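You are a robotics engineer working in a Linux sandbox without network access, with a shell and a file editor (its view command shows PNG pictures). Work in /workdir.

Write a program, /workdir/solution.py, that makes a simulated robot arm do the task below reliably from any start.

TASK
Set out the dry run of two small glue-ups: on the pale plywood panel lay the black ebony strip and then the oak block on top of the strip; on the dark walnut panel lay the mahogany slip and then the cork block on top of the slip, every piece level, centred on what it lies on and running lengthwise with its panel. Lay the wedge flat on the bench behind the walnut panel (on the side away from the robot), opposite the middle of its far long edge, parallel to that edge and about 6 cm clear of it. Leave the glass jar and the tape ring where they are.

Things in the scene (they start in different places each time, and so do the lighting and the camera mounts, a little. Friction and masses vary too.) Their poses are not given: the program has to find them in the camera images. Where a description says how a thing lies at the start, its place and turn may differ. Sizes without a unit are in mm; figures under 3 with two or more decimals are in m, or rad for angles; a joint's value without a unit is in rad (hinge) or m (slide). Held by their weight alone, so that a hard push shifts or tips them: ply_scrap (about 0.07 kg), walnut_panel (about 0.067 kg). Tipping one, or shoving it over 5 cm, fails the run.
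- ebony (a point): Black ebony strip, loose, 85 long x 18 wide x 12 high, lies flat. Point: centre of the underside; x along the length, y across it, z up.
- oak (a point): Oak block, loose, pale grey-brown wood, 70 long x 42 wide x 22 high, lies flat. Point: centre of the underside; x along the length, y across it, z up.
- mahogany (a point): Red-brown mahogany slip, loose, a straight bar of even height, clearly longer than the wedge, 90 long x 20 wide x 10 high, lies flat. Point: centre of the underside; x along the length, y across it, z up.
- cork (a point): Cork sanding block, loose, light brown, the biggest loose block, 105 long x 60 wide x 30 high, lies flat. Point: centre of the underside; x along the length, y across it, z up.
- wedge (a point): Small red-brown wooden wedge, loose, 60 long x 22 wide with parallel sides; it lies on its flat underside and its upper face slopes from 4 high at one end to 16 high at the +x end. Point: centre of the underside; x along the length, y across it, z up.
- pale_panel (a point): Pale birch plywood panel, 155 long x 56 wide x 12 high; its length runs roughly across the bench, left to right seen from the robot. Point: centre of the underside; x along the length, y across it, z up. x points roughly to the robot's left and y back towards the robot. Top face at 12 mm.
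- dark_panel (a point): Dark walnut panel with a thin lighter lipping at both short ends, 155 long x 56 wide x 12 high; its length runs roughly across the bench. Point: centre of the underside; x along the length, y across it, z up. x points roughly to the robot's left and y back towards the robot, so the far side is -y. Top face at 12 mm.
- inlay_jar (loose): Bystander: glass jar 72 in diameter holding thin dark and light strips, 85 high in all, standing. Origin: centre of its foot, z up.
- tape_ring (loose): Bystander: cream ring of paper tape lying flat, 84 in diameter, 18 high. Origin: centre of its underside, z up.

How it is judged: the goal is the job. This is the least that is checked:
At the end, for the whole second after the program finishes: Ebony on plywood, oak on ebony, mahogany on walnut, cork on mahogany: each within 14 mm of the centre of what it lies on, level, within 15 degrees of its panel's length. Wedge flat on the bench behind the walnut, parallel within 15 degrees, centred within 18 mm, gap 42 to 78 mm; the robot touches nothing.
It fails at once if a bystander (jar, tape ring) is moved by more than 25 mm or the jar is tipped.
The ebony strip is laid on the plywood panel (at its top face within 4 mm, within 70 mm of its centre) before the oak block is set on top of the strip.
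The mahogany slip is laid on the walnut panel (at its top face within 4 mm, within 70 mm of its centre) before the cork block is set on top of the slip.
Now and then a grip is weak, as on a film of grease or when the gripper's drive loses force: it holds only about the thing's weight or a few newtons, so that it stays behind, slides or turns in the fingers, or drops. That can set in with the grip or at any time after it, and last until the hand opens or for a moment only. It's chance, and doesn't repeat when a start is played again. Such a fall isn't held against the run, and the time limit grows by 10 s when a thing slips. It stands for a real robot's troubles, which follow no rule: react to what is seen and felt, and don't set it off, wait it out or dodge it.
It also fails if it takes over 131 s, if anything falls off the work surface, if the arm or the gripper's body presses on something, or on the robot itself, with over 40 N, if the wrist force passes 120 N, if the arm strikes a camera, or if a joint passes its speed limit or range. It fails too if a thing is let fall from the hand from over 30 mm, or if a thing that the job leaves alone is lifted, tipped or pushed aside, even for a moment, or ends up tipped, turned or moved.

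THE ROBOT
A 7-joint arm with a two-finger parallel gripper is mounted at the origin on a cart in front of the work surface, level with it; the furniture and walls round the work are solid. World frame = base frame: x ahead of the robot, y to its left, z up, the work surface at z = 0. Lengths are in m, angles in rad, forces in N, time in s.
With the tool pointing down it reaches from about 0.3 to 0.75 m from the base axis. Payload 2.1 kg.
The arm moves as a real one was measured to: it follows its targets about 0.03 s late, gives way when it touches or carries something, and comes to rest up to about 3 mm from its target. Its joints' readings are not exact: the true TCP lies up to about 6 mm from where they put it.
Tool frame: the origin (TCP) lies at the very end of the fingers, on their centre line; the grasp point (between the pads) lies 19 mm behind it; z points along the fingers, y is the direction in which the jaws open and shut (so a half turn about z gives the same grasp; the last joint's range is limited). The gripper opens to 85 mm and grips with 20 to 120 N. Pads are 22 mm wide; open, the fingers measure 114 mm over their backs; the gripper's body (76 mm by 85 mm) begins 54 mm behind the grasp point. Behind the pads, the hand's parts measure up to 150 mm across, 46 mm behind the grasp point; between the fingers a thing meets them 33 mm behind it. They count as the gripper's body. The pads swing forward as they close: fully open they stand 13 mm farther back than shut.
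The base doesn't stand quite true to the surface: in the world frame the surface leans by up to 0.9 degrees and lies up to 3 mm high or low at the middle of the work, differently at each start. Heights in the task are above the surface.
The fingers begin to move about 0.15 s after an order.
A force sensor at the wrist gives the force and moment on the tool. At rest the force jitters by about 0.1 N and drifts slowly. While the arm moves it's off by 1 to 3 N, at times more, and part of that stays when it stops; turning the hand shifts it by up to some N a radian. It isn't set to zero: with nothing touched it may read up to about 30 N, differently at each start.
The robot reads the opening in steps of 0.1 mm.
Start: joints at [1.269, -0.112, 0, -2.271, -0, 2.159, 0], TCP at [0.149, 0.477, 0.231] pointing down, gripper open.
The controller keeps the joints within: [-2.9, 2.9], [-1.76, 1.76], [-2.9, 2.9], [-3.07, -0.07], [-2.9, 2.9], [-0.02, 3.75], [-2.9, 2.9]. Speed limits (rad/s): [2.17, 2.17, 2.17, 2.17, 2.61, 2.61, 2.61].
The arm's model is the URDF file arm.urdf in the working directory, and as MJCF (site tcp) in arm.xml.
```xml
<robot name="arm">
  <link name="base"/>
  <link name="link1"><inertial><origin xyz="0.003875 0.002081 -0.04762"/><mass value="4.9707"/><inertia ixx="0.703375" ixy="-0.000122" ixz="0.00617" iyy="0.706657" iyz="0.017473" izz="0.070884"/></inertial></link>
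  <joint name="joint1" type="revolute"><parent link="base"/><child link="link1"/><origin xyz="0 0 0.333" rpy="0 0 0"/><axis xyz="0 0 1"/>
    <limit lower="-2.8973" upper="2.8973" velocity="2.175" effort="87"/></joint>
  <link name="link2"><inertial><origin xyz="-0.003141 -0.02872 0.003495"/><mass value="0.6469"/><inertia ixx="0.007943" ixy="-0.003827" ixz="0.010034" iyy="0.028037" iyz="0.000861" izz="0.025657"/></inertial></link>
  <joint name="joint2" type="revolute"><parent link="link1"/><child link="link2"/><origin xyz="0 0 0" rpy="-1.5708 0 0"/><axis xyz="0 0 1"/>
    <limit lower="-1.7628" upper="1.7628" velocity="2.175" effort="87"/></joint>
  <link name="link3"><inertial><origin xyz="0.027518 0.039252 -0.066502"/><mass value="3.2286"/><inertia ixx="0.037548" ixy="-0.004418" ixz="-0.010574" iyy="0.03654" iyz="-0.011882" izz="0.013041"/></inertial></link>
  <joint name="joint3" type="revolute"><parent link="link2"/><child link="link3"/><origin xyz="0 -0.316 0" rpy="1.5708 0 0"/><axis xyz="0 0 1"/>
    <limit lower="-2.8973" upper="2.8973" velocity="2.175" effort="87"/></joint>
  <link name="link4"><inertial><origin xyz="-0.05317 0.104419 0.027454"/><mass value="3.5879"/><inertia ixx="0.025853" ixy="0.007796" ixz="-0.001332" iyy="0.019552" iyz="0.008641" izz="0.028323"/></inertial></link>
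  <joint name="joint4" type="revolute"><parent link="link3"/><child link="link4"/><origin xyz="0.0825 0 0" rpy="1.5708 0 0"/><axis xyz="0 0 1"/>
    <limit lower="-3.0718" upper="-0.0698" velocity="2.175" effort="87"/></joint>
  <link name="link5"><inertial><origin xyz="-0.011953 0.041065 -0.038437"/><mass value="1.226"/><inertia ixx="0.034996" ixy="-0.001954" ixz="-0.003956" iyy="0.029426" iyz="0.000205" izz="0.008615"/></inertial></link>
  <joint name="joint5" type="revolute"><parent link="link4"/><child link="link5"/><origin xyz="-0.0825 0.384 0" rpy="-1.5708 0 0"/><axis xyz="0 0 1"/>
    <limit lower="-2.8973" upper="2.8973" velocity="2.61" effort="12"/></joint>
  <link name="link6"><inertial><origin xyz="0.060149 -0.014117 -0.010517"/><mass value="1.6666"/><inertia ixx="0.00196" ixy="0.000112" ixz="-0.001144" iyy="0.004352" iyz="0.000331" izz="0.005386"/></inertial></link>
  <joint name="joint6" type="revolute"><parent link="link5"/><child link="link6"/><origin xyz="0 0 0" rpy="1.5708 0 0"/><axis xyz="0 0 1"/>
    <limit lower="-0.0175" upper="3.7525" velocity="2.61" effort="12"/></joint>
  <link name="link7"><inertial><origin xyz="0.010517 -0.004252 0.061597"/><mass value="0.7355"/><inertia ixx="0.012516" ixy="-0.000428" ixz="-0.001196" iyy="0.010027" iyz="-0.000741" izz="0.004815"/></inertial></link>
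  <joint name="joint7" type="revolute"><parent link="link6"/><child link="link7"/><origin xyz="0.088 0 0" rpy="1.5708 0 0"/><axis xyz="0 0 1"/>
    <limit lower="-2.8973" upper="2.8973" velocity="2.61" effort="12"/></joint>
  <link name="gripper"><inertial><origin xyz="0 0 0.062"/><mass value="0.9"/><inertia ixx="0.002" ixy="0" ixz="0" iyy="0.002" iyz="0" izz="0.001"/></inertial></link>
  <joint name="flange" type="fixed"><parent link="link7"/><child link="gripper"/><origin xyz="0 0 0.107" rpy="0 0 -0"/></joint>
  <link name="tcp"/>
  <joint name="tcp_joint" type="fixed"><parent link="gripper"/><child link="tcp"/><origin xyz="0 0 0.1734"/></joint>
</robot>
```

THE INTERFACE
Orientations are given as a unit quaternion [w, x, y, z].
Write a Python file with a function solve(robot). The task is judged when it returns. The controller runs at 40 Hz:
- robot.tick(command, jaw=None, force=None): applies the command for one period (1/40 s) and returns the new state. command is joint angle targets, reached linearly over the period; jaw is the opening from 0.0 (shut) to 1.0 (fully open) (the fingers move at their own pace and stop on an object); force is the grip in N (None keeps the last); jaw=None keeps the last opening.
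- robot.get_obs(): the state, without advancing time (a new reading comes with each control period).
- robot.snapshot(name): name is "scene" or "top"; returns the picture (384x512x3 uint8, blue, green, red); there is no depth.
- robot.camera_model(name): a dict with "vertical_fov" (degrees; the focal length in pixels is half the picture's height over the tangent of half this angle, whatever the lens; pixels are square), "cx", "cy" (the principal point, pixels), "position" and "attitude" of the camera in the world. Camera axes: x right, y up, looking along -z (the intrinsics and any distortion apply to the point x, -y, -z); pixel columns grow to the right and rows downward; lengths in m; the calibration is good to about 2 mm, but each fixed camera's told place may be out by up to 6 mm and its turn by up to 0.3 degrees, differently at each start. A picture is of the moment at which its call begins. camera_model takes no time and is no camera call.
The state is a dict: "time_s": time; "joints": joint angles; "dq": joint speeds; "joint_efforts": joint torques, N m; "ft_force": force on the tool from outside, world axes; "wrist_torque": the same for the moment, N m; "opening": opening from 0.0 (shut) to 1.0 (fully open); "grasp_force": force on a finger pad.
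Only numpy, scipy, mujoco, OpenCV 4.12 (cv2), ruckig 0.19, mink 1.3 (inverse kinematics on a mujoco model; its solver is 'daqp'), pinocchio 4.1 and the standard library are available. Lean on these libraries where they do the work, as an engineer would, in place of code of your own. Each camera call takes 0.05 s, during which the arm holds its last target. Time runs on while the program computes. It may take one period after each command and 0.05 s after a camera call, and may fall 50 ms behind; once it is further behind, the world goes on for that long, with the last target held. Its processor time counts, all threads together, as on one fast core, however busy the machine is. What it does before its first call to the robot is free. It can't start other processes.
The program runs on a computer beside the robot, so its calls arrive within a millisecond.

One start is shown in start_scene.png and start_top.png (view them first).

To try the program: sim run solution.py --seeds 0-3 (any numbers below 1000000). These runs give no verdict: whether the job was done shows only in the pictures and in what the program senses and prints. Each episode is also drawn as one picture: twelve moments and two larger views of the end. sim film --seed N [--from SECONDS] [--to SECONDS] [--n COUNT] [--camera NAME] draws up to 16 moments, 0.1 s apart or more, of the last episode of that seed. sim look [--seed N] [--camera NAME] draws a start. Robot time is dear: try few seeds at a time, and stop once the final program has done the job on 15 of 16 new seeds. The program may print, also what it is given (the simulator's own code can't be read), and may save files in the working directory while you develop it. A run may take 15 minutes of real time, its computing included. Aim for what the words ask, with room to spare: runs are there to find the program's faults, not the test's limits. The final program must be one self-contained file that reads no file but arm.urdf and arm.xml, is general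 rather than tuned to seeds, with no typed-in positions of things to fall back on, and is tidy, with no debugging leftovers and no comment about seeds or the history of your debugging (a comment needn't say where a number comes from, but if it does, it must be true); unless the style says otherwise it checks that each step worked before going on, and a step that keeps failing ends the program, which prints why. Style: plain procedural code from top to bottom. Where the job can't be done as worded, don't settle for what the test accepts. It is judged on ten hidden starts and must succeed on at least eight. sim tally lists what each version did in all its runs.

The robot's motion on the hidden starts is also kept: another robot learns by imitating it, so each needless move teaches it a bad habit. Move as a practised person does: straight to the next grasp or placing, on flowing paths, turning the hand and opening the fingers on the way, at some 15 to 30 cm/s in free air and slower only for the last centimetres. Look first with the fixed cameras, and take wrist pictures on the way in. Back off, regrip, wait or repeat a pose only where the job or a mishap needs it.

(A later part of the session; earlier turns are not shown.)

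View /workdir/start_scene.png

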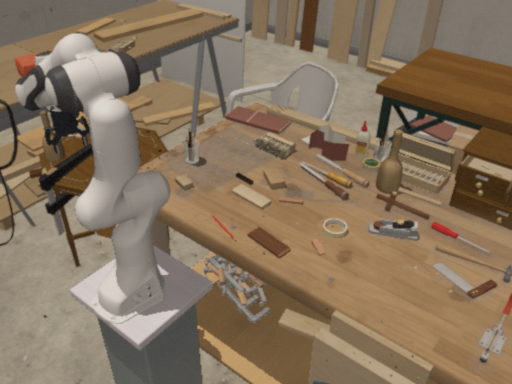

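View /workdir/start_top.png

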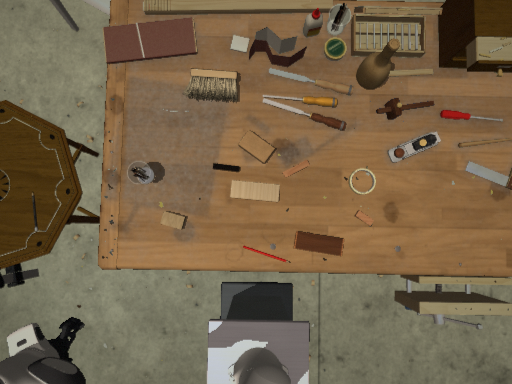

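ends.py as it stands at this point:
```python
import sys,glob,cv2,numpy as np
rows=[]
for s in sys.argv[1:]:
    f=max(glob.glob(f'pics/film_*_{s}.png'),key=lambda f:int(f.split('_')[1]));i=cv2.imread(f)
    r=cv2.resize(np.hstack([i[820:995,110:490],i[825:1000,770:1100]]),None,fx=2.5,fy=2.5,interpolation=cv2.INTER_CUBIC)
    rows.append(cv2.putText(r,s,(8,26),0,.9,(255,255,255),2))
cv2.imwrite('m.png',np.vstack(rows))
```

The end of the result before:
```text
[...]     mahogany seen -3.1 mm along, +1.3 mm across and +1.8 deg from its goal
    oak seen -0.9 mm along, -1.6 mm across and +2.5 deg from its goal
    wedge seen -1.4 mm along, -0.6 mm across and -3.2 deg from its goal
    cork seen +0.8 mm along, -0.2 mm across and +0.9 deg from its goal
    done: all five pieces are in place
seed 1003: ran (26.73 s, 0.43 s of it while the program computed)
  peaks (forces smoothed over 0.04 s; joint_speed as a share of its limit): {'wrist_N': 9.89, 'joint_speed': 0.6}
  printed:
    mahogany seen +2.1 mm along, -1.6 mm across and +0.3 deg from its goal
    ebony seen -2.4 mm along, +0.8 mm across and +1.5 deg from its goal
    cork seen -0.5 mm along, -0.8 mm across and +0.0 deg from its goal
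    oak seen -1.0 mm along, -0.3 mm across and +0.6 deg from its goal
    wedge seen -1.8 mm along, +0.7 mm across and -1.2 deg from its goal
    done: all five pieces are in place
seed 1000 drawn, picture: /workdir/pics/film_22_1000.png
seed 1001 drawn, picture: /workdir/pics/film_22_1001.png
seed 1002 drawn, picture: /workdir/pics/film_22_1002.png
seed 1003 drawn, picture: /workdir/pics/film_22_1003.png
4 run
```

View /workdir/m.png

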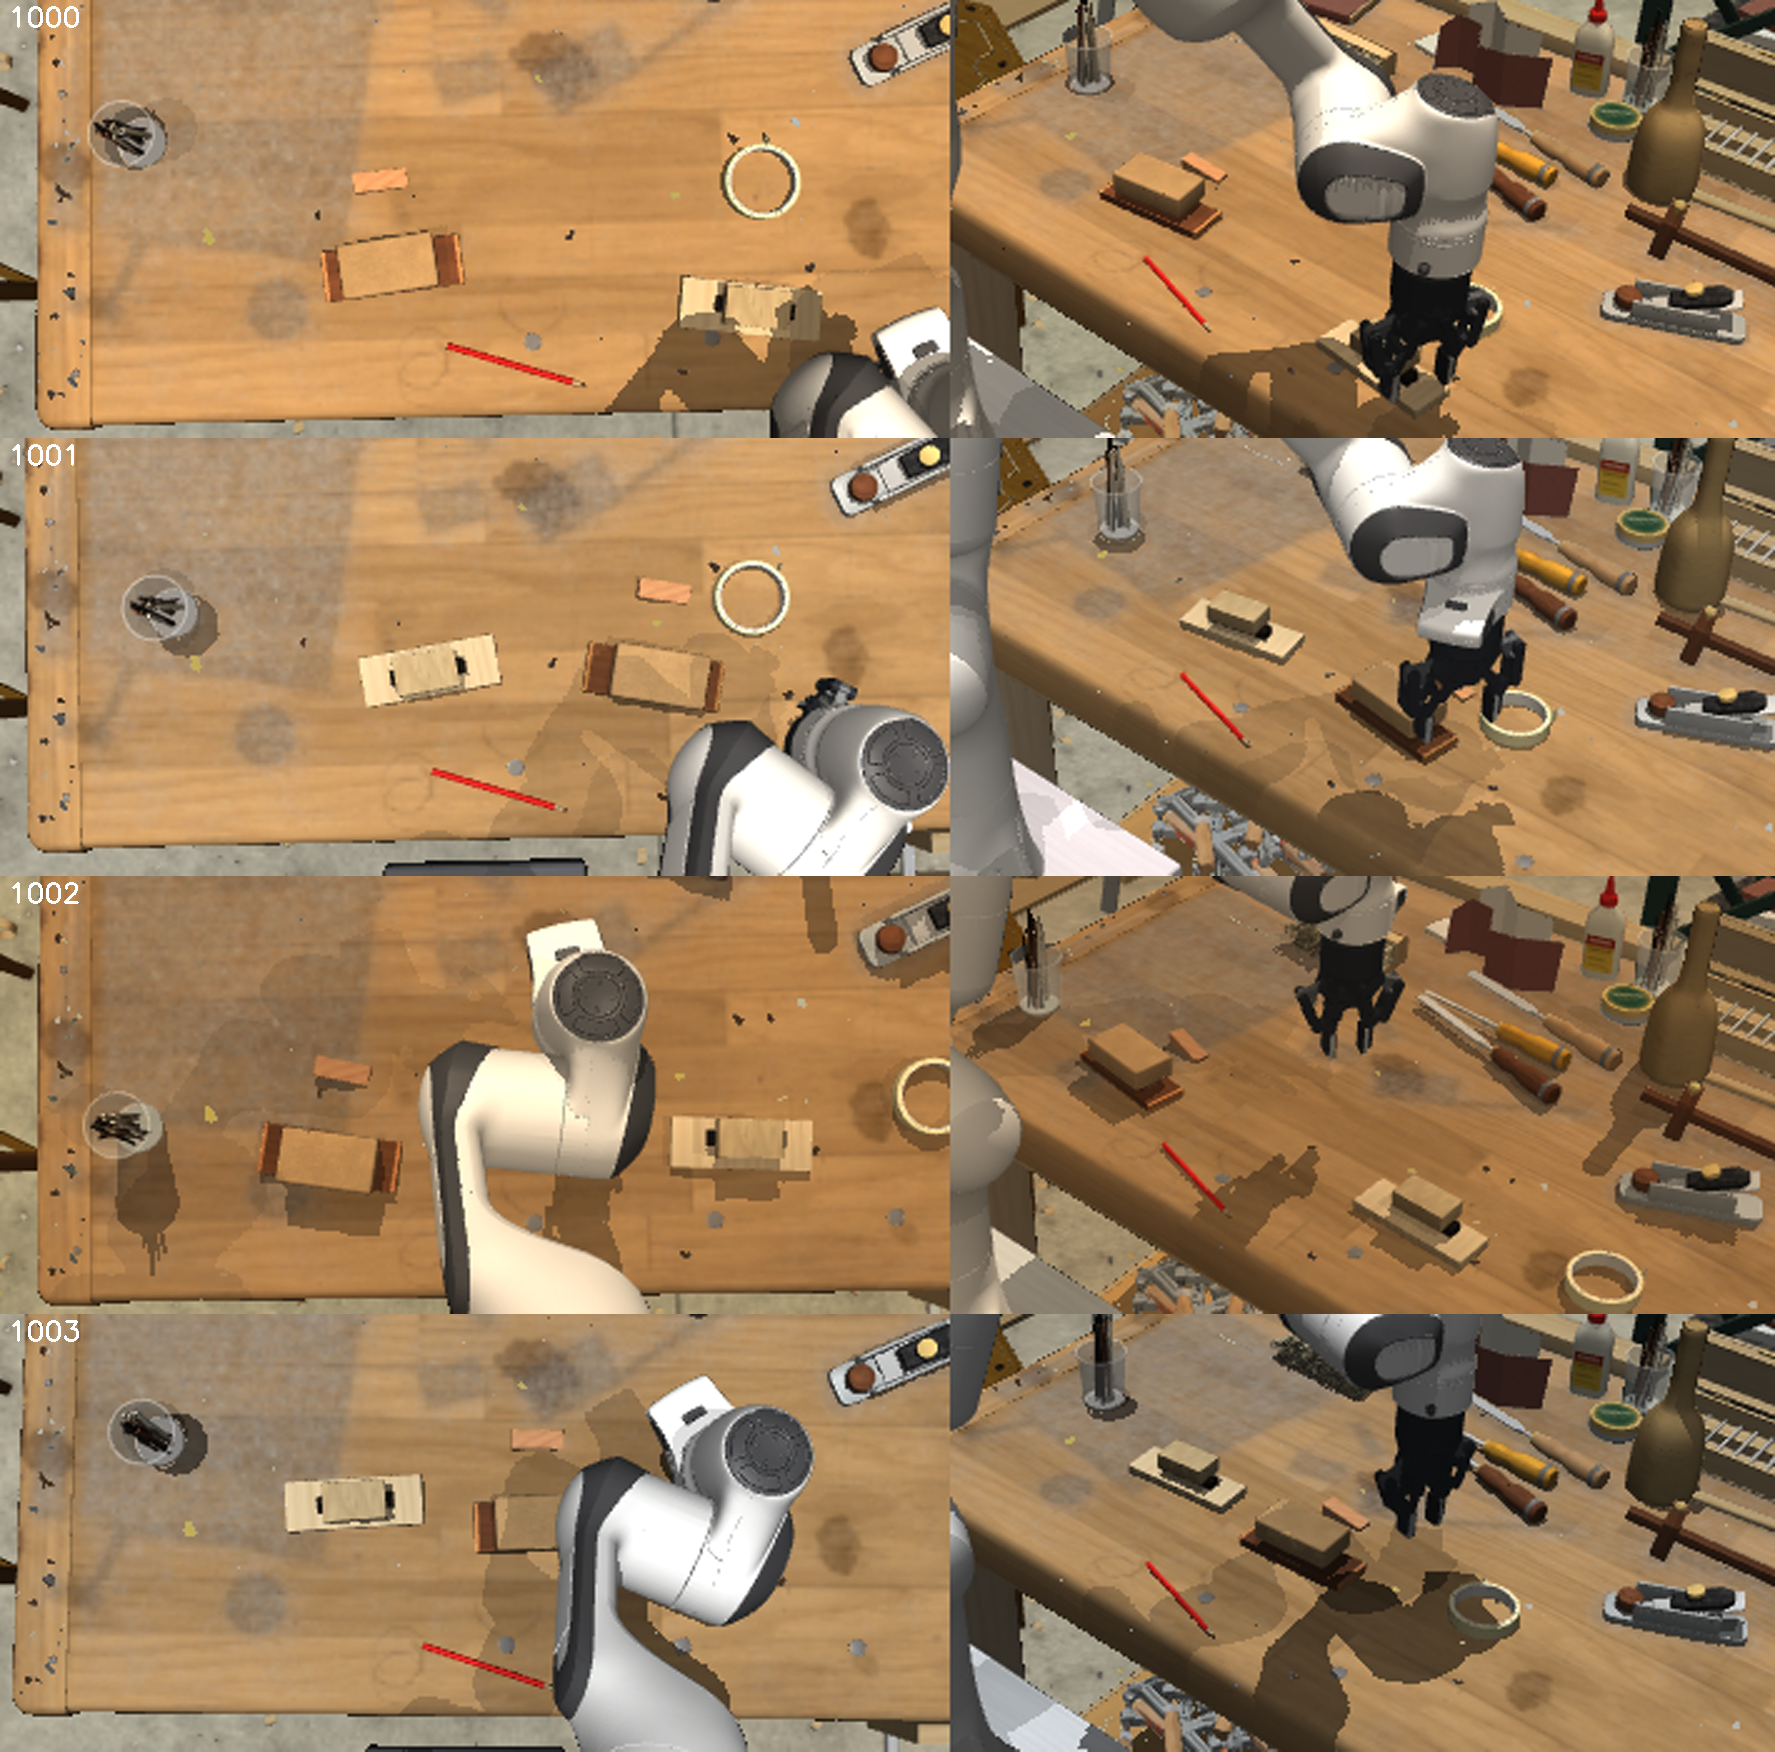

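```bash
cd /workdir; sim run solution.py --seeds 1004-1007; python3 ends.py 1004 1005 1006 1007
```

```text
seed 1004: ran (29.82 s, 0.54 s of it while the program computed)
  peaks (forces smoothed over 0.04 s; joint_speed as a share of its limit): {'wrist_N': 11.59, 'joint_speed': 0.56}
  printed:
    mahogany seen +0.1 mm along, +2.8 mm across and -1.6 deg from its goal
    wedge seen -1.7 mm along, -3.0 mm across and -0.2 deg from its goal
    ebony seen -4.4 mm along, +0.7 mm across and +2.1 deg from its goal
    oak seen -0.7 mm along, +0.6 mm across and -1.5 deg from its goal
    the cork does not show clearly; looking from further off
    cork seen +2.3 mm along, -0.2 mm across and -0.2 deg from its goal
    done: all five pieces are in place
seed 1005: ran (27.83 s, 0.41 s of it while the program computed)
  peaks (forces smoothed over 0.04 s; joint_speed as a share of its limit): {'wrist_N': 8.7, 'joint_speed': 0.54}
  printed:
    wedge seen +1.4 mm along, -5.0 mm across and -1.7 deg from its goal
    mahogany seen -0.7 mm along, -0.3 mm across and +0.7 deg from its goal
    ebony seen -2.6 mm along, +3.8 mm across and +0.7 deg from its goal
    cork seen +2.9 mm along, -0.2 mm across and +0.4 deg from its goal
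    oak seen -3.1 mm along, -0.4 mm across and +0.0 deg from its goal
    done: all five pieces are in place
seed 1006: ran (27.37 s, 0.4 s of it while the program computed)
  peaks (forces smoothed over 0.04 s; joint_speed as a share of its limit): {'wrist_N': 8.06, 'joint_speed': 0.57}
  printed:
    mahogany seen -0.3 mm along, +4.0 mm across and +0.9 deg from its goal
    ebony seen -1.9 mm along, -2.4 mm across and +0.7 deg from its goal
    wedge seen -1.0 mm along, -0.7 mm across and +0.0 deg from its goal
    cork seen -2.3 mm along, +1.7 mm across and +0.7 deg from its goal
    oak seen -3.1 mm along, +1.8 mm across and +3.6 deg from its goal
    done: all five pieces are in place
seed 1007: ran (28.72 s, 0.42 s of it while the program computed)
  peaks (forces smoothed over 0.04 s; joint_speed as a share of its limit): {'wrist_N': 8.95, 'joint_speed': 0.54}
  printed:
    mahogany seen -0.8 mm along, +3.6 mm across and +1.9 deg from its goal
    ebony seen -2.0 mm along, +1.3 mm across and +1.7 deg from its goal
    cork seen -0.5 mm along, +0.9 mm across and +0.3 deg from its goal
    oak seen +2.4 mm along, +0.7 mm across and +1.3 deg from its goal
    wedge seen +1.0 mm along, -0.1 mm across and +0.5 deg from its goal
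    done: all five pieces are in place
seed 1004 drawn, picture: /workdir/pics/film_26_1004.png
seed 1005 drawn, picture: /workdir/pics/film_26_1005.png
seed 1006 drawn, picture: /workdir/pics/film_26_1006.png
seed 1007 drawn, picture: /workdir/pics/film_26_1007.png
4 run
```

View /workdir/m.png

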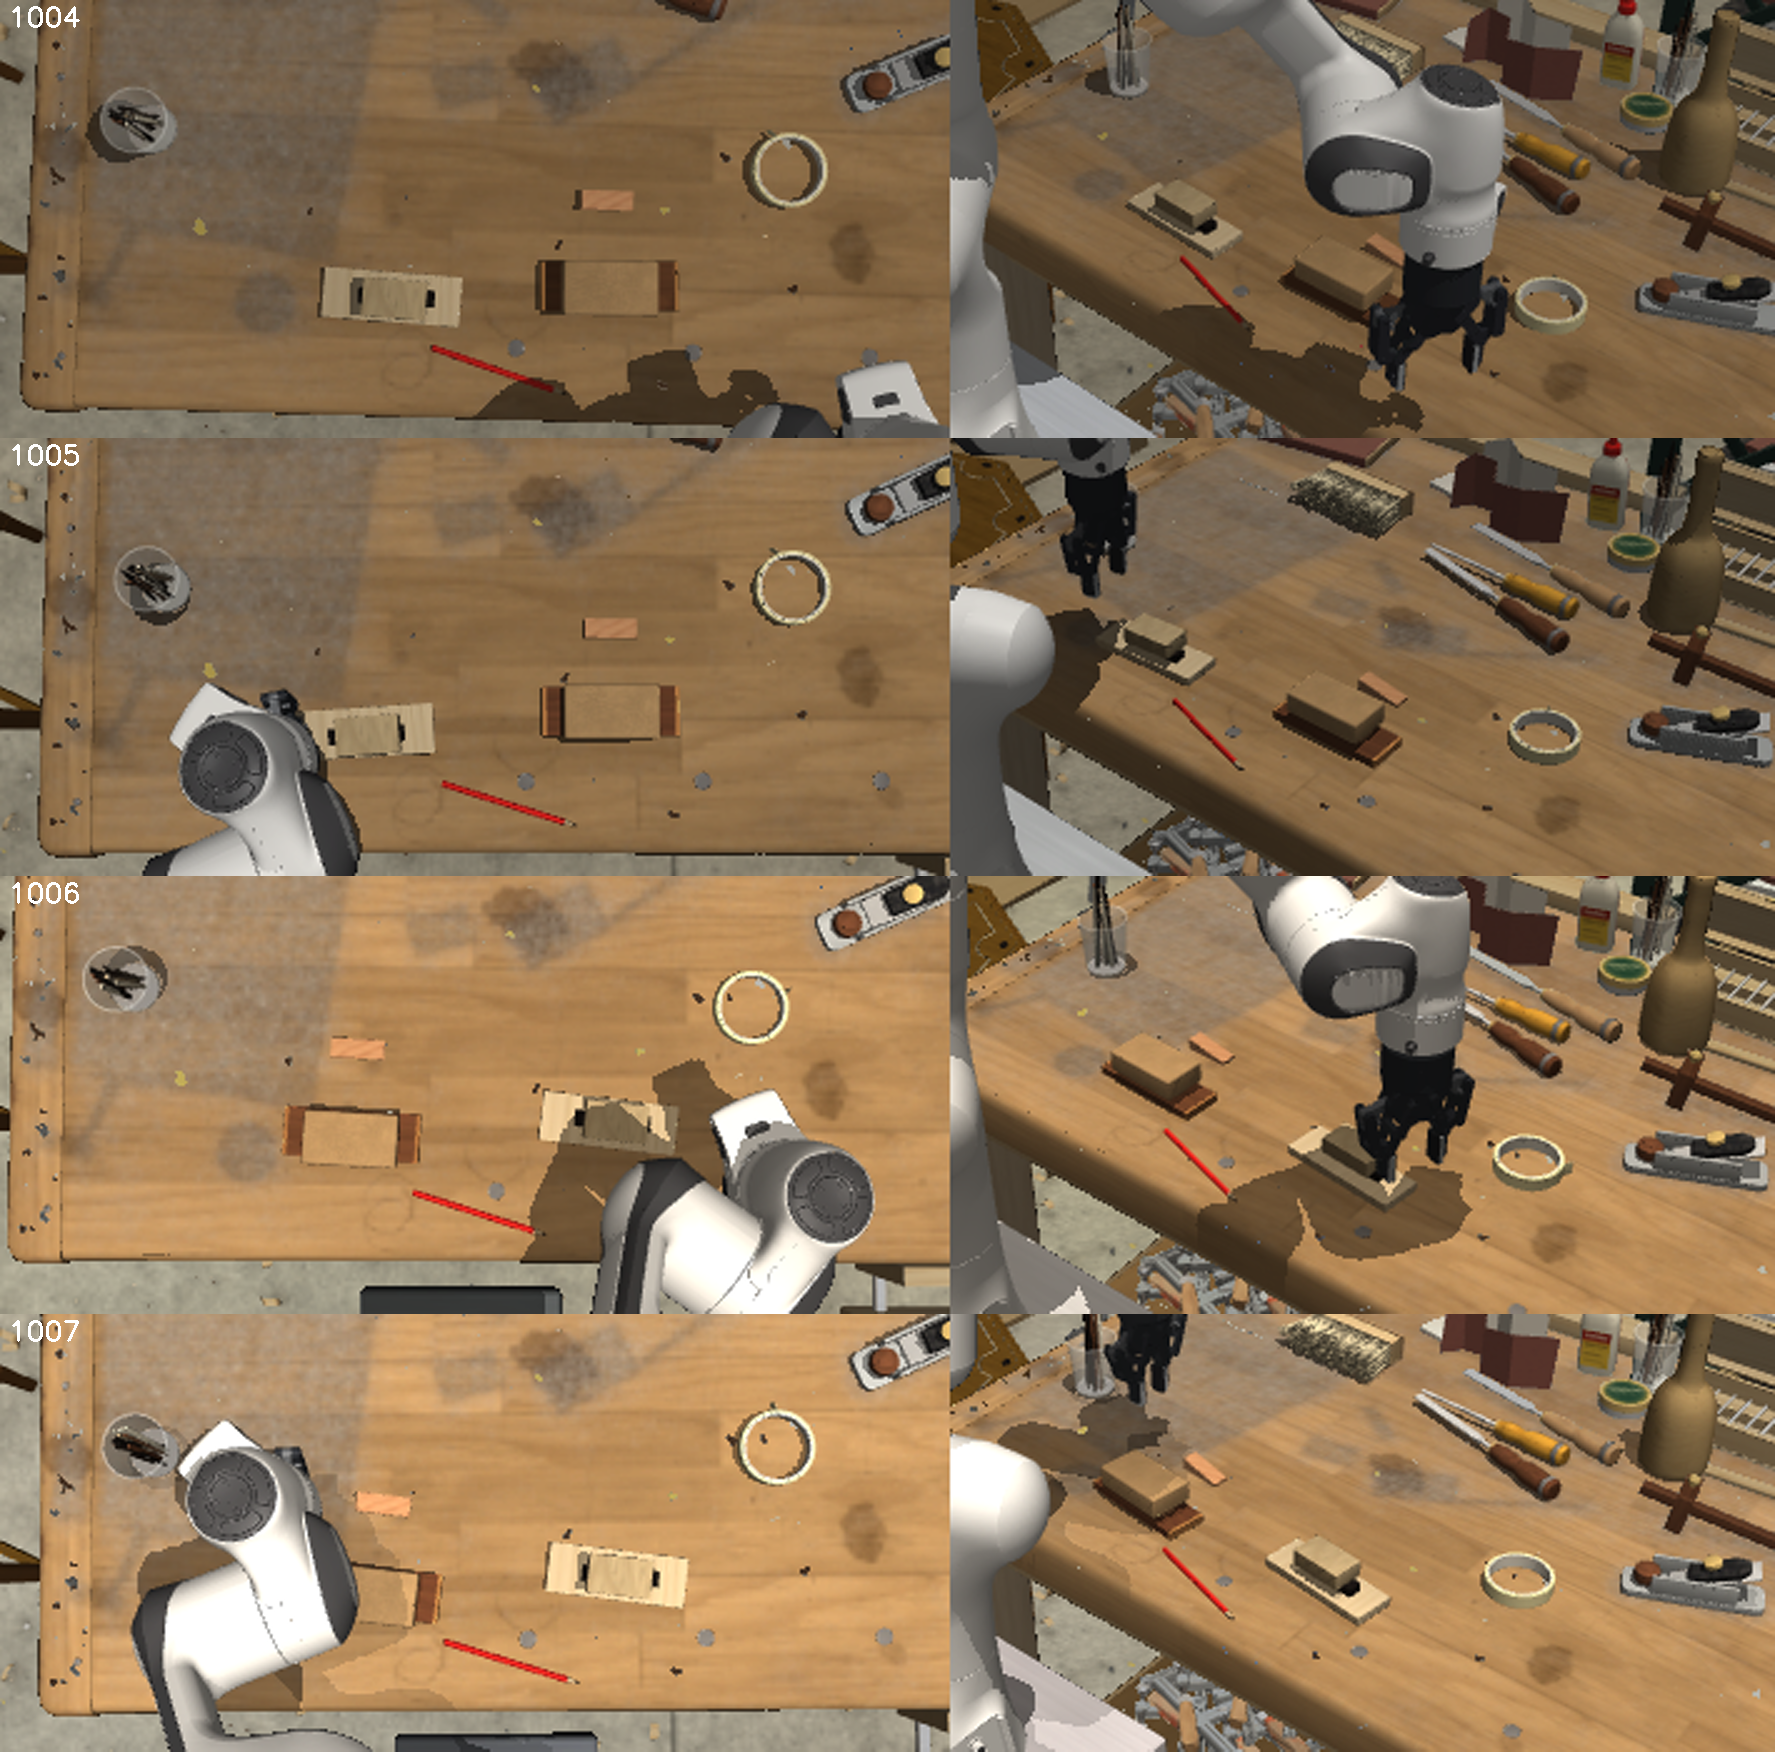

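```bash
cd /workdir; sim run solution.py --seeds 1008-1011; python3 ends.py 1008 1009 1010 1011
```

```text
seed 1008: ran (28.35 s, 0.4 s of it while the program computed)
  peaks (forces smoothed over 0.04 s; joint_speed as a share of its limit): {'wrist_N': 8.3, 'joint_speed': 0.53}
  printed:
    wedge seen +1.8 mm along, +3.4 mm across and -0.8 deg from its goal
    mahogany seen +0.3 mm along, -3.8 mm across and +0.5 deg from its goal
    ebony seen -3.7 mm along, -5.2 mm across and -0.7 deg from its goal
    cork seen -5.9 mm along, +0.3 mm across and +0.3 deg from its goal
    oak seen +0.8 mm along, +0.5 mm across and +2.5 deg from its goal
    done: all five pieces are in place
seed 1009: ran (27.52 s, 0.4 s of it while the program computed)
  peaks (forces smoothed over 0.04 s; joint_speed as a share of its limit): {'wrist_N': 10.08, 'joint_speed': 0.51}
  printed:
    mahogany seen -1.0 mm along, -1.8 mm across and +1.0 deg from its goal
    ebony seen +0.4 mm along, +3.2 mm across and -0.5 deg from its goal
    oak seen -1.8 mm along, -0.8 mm across and +0.4 deg from its goal
    wedge seen -0.7 mm along, -0.3 mm across and -1.5 deg from its goal
    cork seen +0.4 mm along, +0.3 mm across and +0.6 deg from its goal
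    done: all five pieces are in place
seed 1010: ran (29.87 s, 0.42 s of it while the program computed)
  peaks (forces smoothed over 0.04 s; joint_speed as a share of its limit): {'wrist_N': 9.16, 'joint_speed': 0.54}
  printed:
    ebony seen +2.8 mm along, +2.6 mm across and +0.3 deg from its goal
    mahogany seen +1.1 mm along, +3.6 mm across and -0.5 deg from its goal
    oak seen -1.3 mm along, -0.4 mm across and +0.0 deg from its goal
    wedge seen -1.5 mm along, +0.7 mm across and +0.0 deg from its goal
    cork seen -0.1 mm along, -0.2 mm across and -0.3 deg from its goal
    done: all five pieces are in place
seed 1011: ran (31.07 s, 0.42 s of it while the program computed)
  peaks (forces smoothed over 0.04 s; joint_speed as a share of its limit): {'wrist_N': 8.15, 'joint_speed': 0.37}
  printed:
    ebony seen +4.1 mm along, -6.9 mm across and -0.7 deg from its goal
    mahogany seen -1.6 mm along, -2.6 mm across and +0.5 deg from its goal
    wedge seen -1.5 mm along, +7.9 mm across and +0.7 deg from its goal
    oak seen +0.3 mm along, +0.1 mm across and -1.3 deg from its goal
    cork seen -3.2 mm along, -0.0 mm across and +0.6 deg from its goal
    done: all five pieces are in place
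seed 1008 drawn, picture: /workdir/pics/film_30_1008.png
seed 1009 drawn, picture: /workdir/pics/film_30_1009.png
seed 1010 drawn, picture: /workdir/pics/film_30_1010.png
seed 1011 drawn, picture: /workdir/pics/film_30_1011.png
4 run
```

View /workdir/m.png

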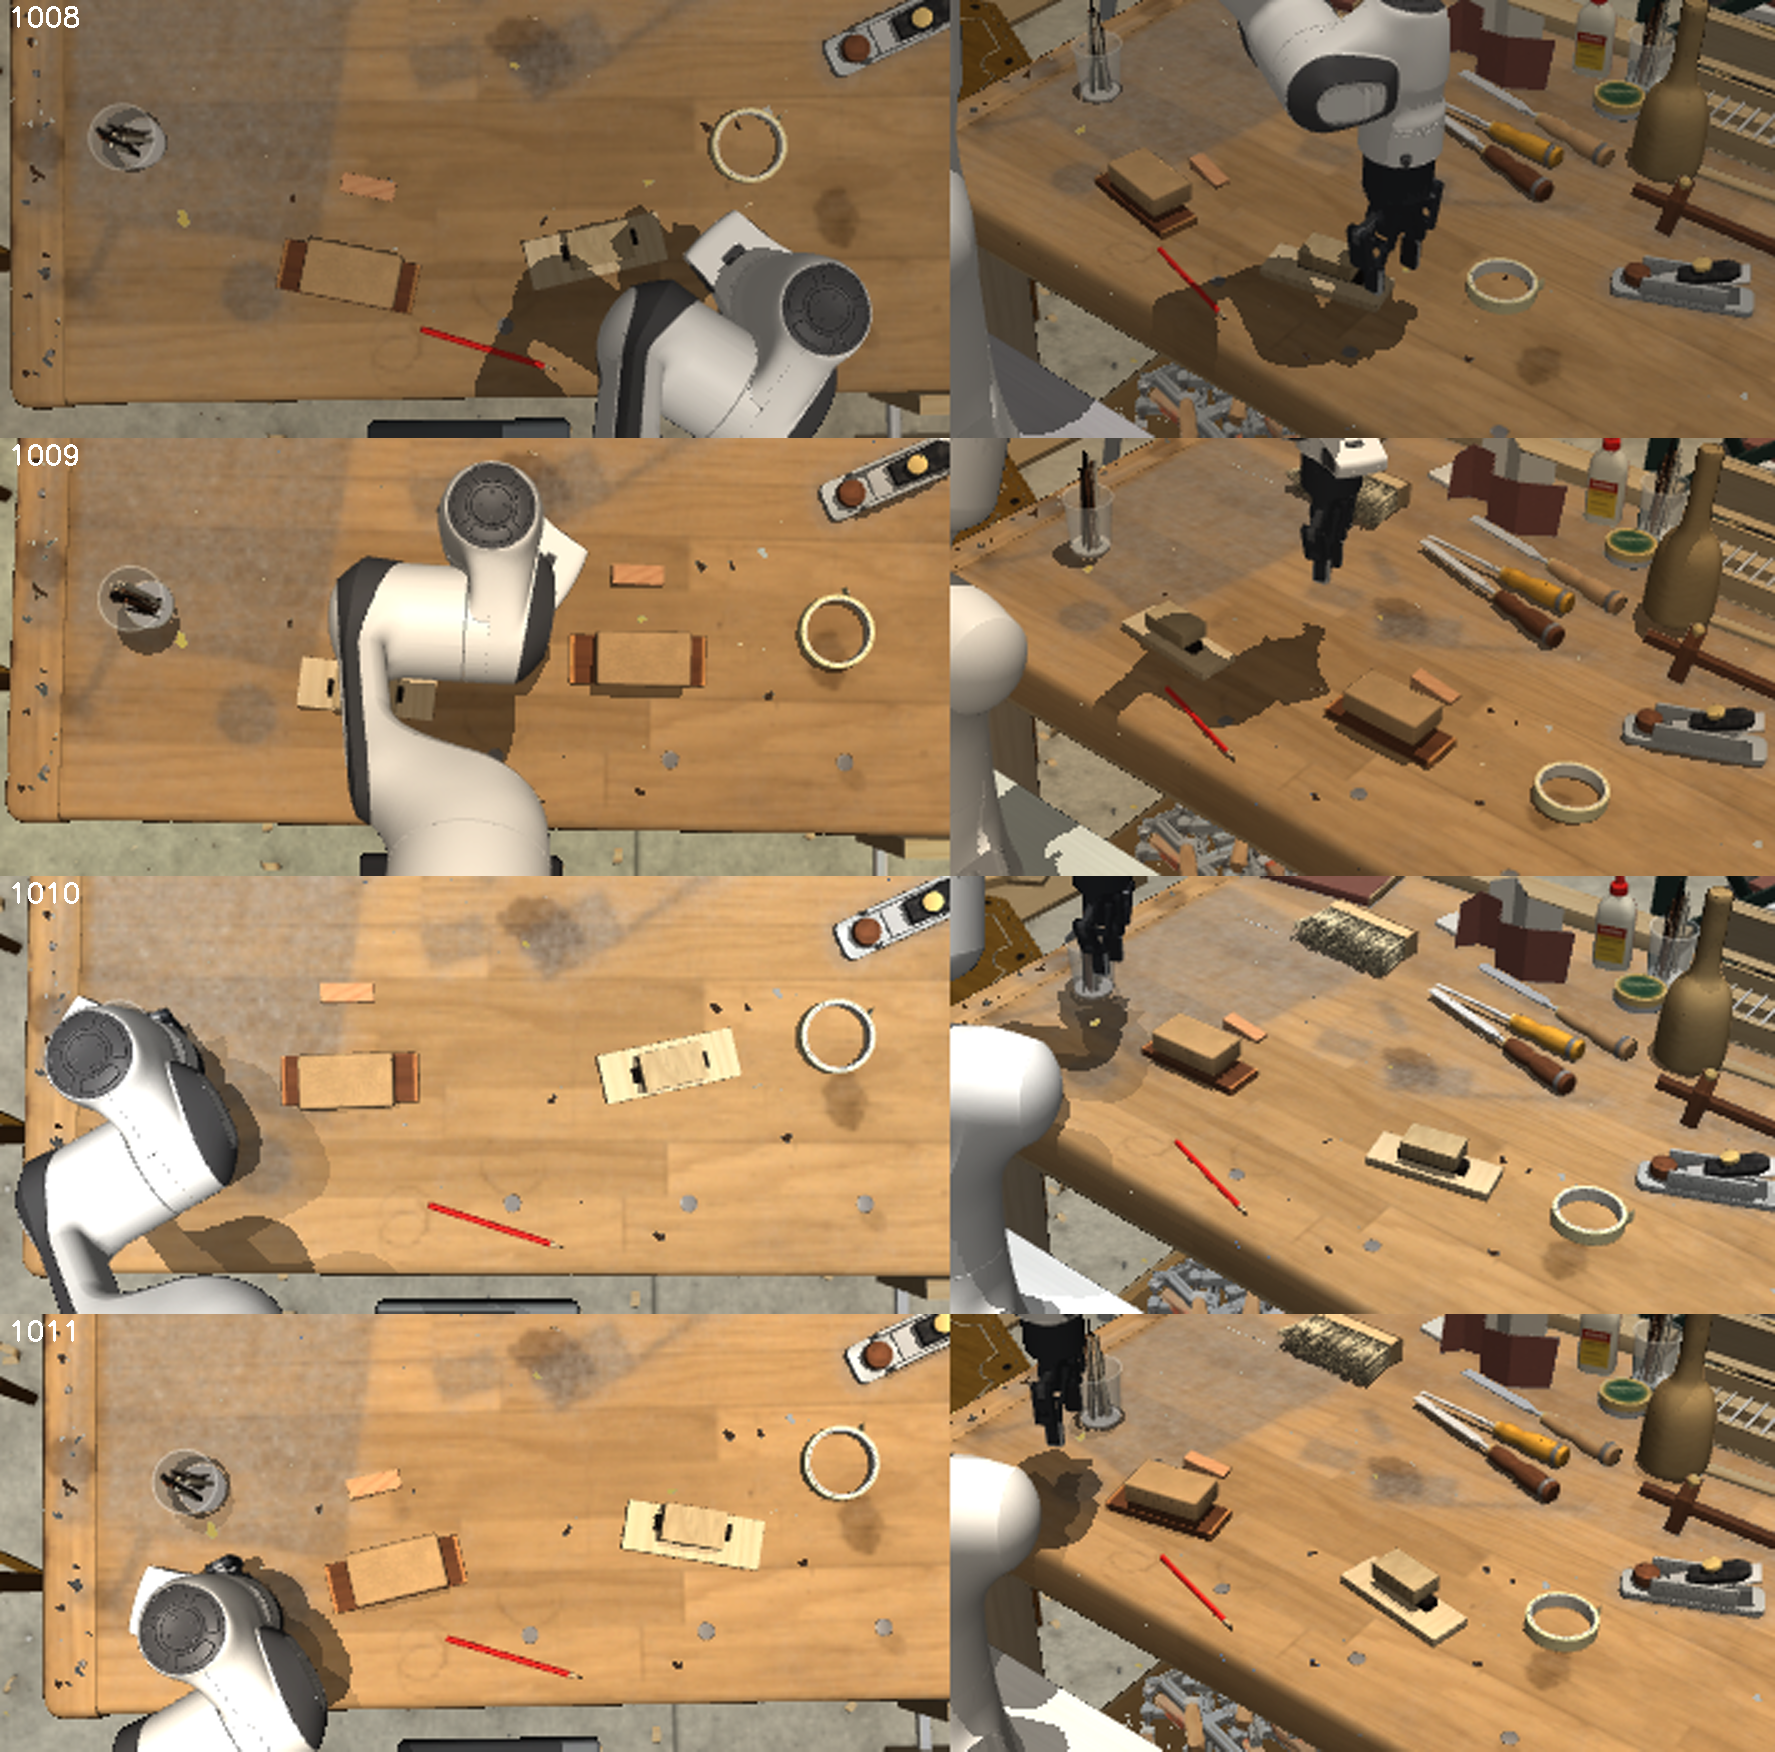

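```bash
cd /workdir; sim film --seed 1010 --from 27.5 --to 30 --n 6; sim run solution.py --seeds 1012-1015; python3 ends.py 1012 1013 1014 1015
```

```text
picture: /workdir/pics/part_3_1010.png
seed 1012: ran (26.1 s, 0.4 s of it while the program computed)
  peaks (forces smoothed over 0.04 s; joint_speed as a share of its limit): {'wrist_N': 7.72, 'joint_speed': 0.53}
  printed:
    ebony seen +0.8 mm along, -6.5 mm across and -0.5 deg from its goal
    wedge seen +0.9 mm along, +0.8 mm across and +0.5 deg from its goal
    mahogany seen +3.9 mm along, -5.3 mm across and +0.7 deg from its goal
    oak seen +2.5 mm along, -0.4 mm across and +0.0 deg from its goal
    cork seen +0.0 mm along, +0.0 mm across and +0.3 deg from its goal
    done: all five pieces are in place
seed 1013: ran (28.15 s, 0.4 s of it while the program computed)
  peaks (forces smoothed over 0.04 s; joint_speed as a share of its limit): {'wrist_N': 8.73, 'joint_speed': 0.49}
  printed:
    wedge seen +2.1 mm along, -3.5 mm across and +0.0 deg from its goal
    mahogany seen -0.0 mm along, -1.8 mm across and +0.0 deg from its goal
    ebony seen +0.6 mm along, +2.2 mm across and -0.3 deg from its goal
    cork seen +0.2 mm along, +1.3 mm across and -0.3 deg from its goal
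    oak seen -0.8 mm along, +1.1 mm across and -0.2 deg from its goal
    done: all five pieces are in place
seed 1014: ran (29.03 s, 0.41 s of it while the program computed)
  peaks (forces smoothed over 0.04 s; joint_speed as a share of its limit): {'wrist_N': 8.4, 'joint_speed': 0.47}
  printed:
    mahogany seen -2.5 mm along, +4.5 mm across and -0.7 deg from its goal
    ebony seen +0.2 mm along, -3.6 mm across and +0.5 deg from its goal
    cork seen -0.9 mm along, +0.7 mm across and +0.6 deg from its goal
    wedge seen +0.1 mm along, -0.2 mm across and -2.0 deg from its goal
    oak seen +1.3 mm along, +1.3 mm across and +0.4 deg from its goal
    done: all five pieces are in place
seed 1015: ran (27.13 s, 0.38 s of it while the program computed)
  peaks (forces smoothed over 0.04 s; joint_speed as a share of its limit): {'wrist_N': 8.02, 'joint_speed': 0.54}
  printed:
    mahogany seen +0.4 mm along, +7.8 mm across and +1.9 deg from its goal
    cork seen -5.3 mm along, +0.5 mm across and +0.9 deg from its goal
    ebony seen -0.8 mm along, +4.5 mm across and -1.9 deg from its goal
    oak seen -3.8 mm along, -1.4 mm across and +0.4 deg from its goal
    wedge seen -0.5 mm along, -0.5 mm across and -3.7 deg from its goal
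    done: all five pieces are in place
seed 1012 drawn, picture: /workdir/pics/film_34_1012.png
seed 1013 drawn, picture: /workdir/pics/film_34_1013.png
seed 1014 drawn, picture: /workdir/pics/film_34_1014.png
seed 1015 drawn, picture: /workdir/pics/film_34_1015.png
4 run
```

View /workdir/m.png

View /workdir/pics/part_3_1010.png

```bash
cd /workdir; sim tally; wc -l solution.py; grep -n -i -E "seed|debug|DEV|imwrite|open\(" solution.py
```

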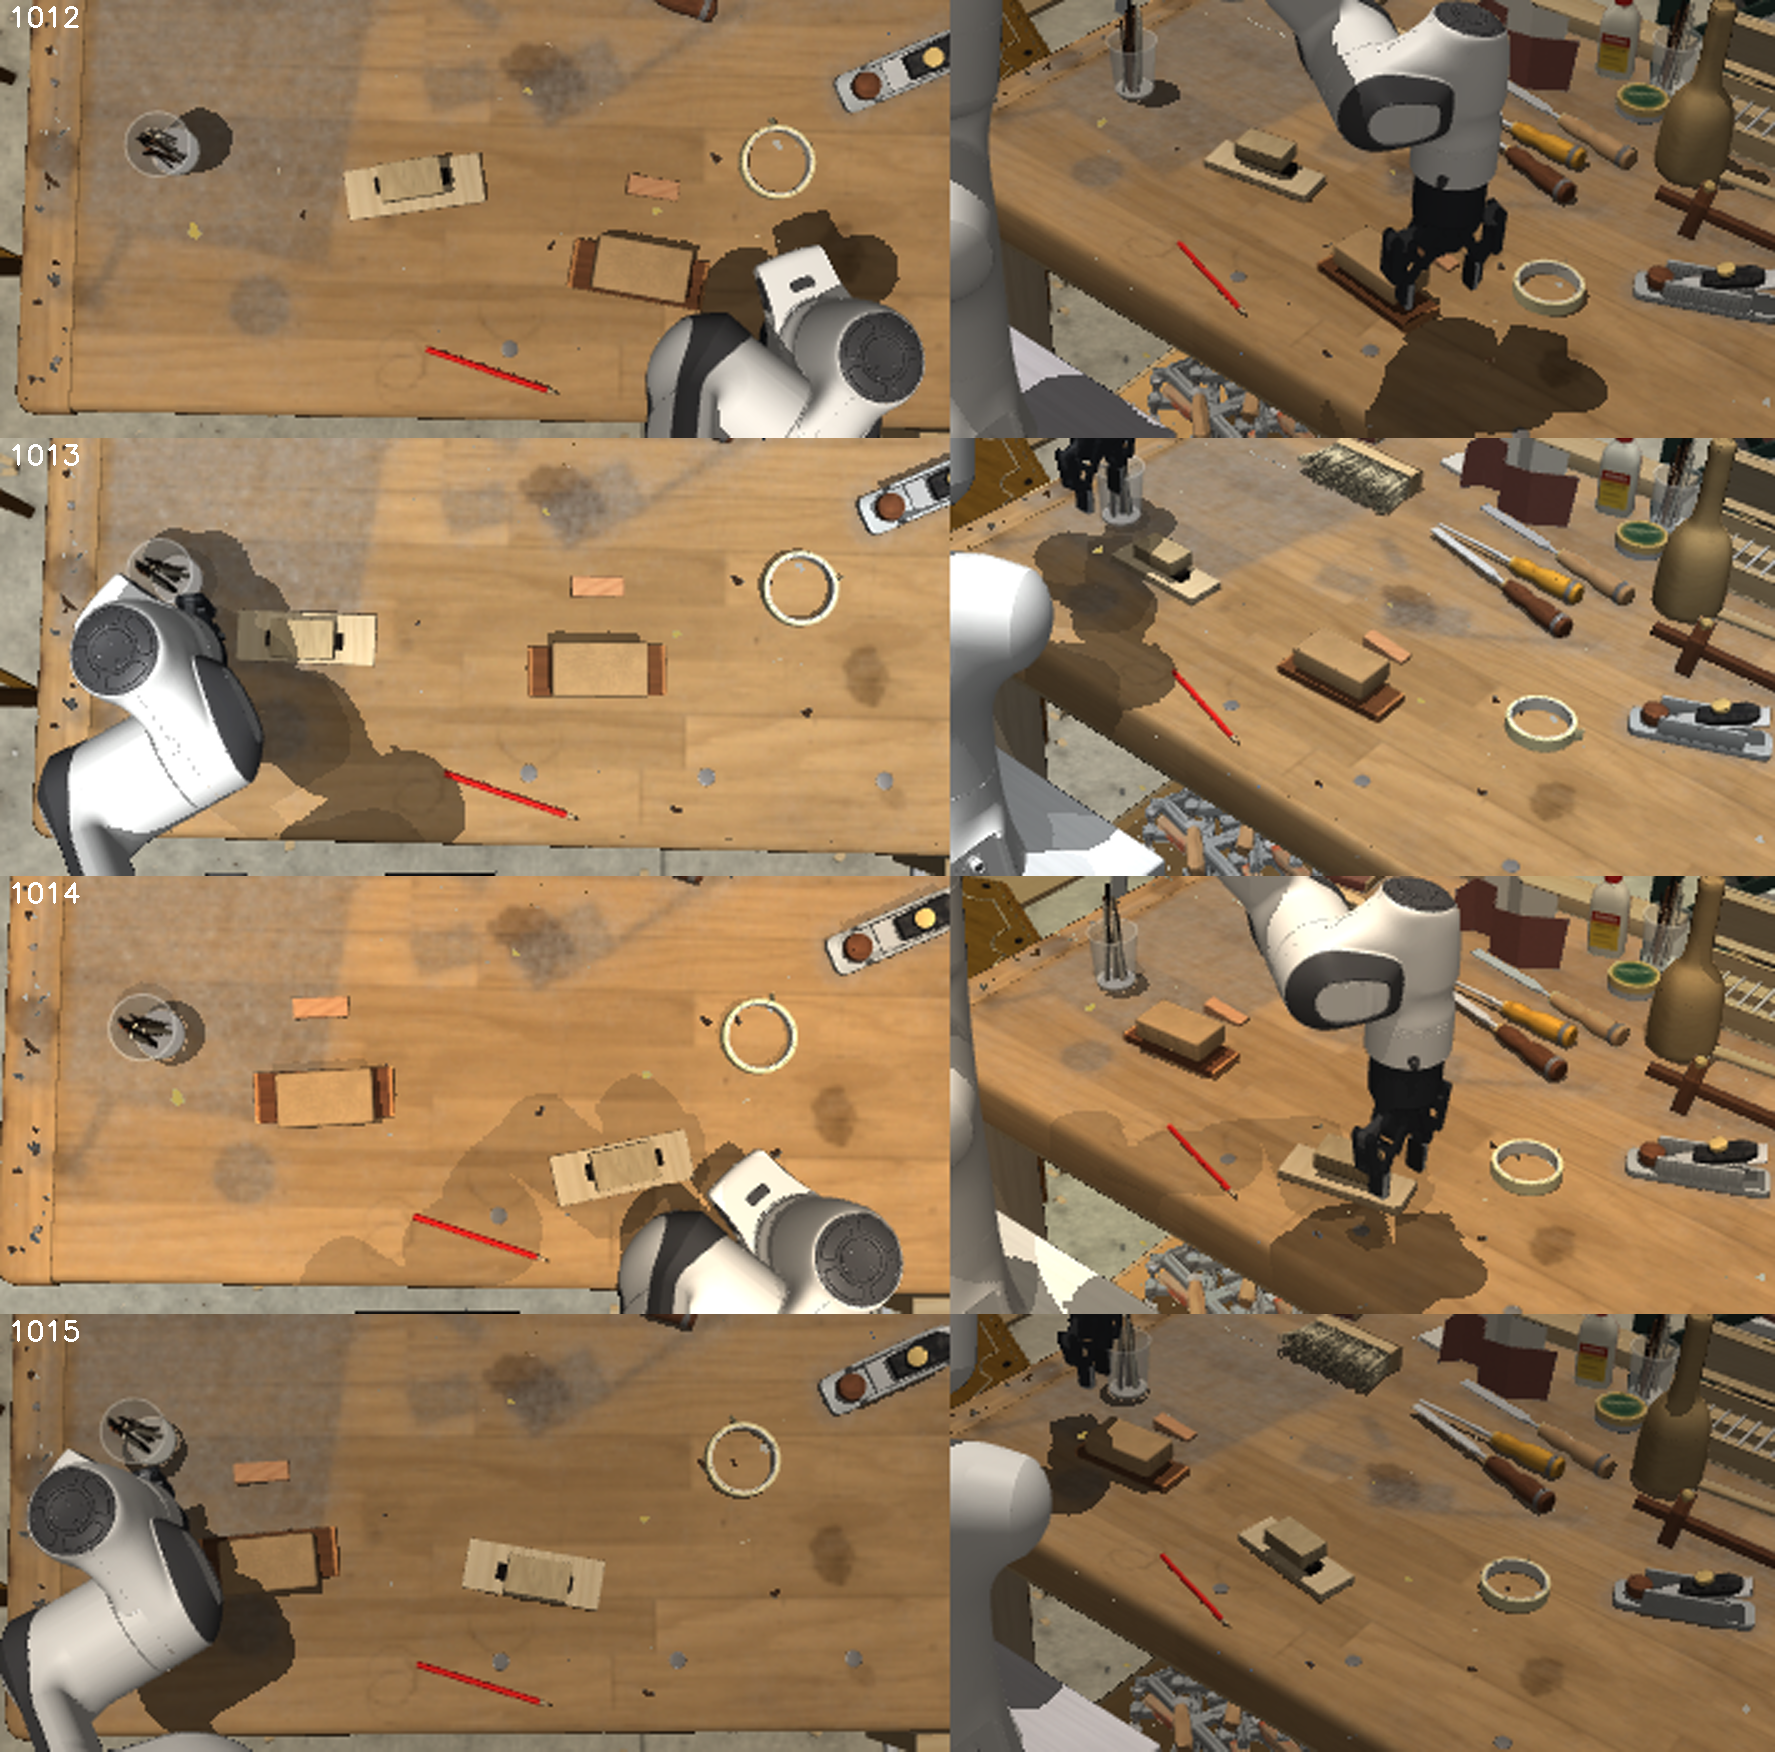

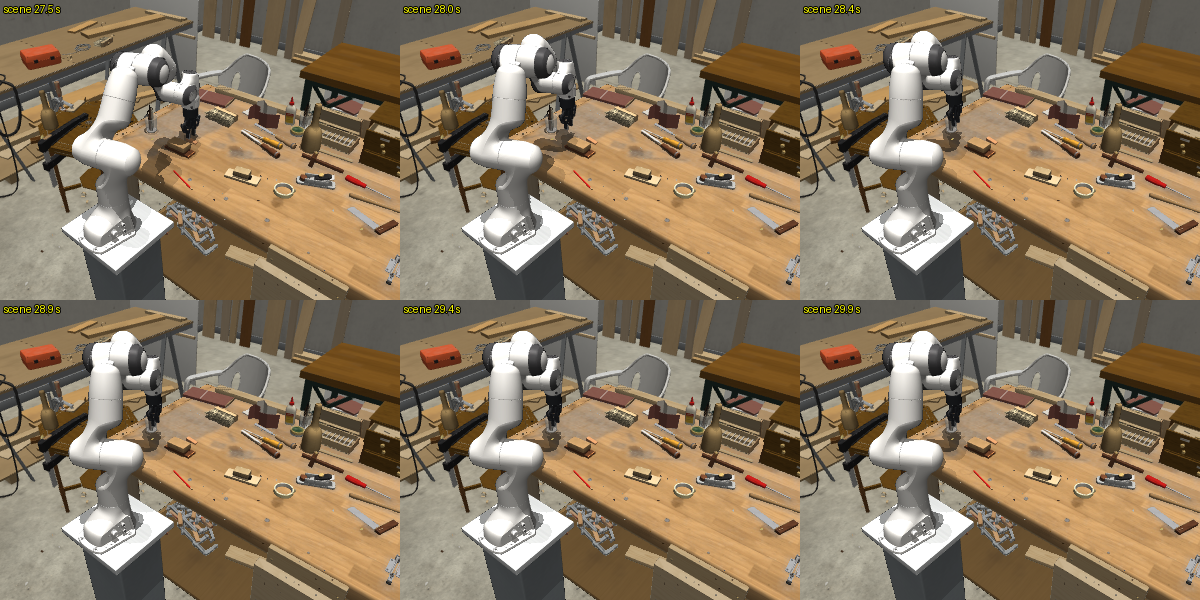

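```text
version 1, snap.py: 3 runs, on seeds 1-3; peak wrist force 0 N, highest fall 0 mm, largest shift of a thing to be left alone 0 mm
version 2, dev.py: 1 runs, on seeds 1; peak wrist force 12 N, highest fall 0 mm, largest shift of a thing to be left alone 0 mm
version 3, dev.py: 4 runs, on seeds 3,18,33,46; peak wrist force 9 N, highest fall 52 mm, largest shift of a thing to be left alone 0 mm
version 4, dev.py: 4 runs, on seeds 15,18,94,153; peak wrist force 17 N, highest fall 0 mm, largest shift of a thing to be left alone 0 mm
version 5, devdrop.py: 3 runs, on seeds 200-202; peak wrist force 10 N, highest fall 38 mm, largest shift of a thing to be left alone 0 mm
version 6, devside.py: 1 runs, on seeds 201; peak wrist force 89 N, highest fall 193 mm, largest shift of a thing to be left alone 0 mm
version 7, devside.py: 1 runs, on seeds 201; peak wrist force 77 N, highest fall 20 mm, largest shift of a thing to be left alone 0 mm
version 8, devside.py: 1 runs, on seeds 201; peak wrist force 9 N, highest fall 28 mm, largest shift of a thing to be left alone 0 mm
version 9, solution.py as it stands: 16 runs, on seeds 1000-1015; peak wrist force 12 N, highest fall 0 mm, largest shift of a thing to be left alone 0 mm
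991 solution.py
```

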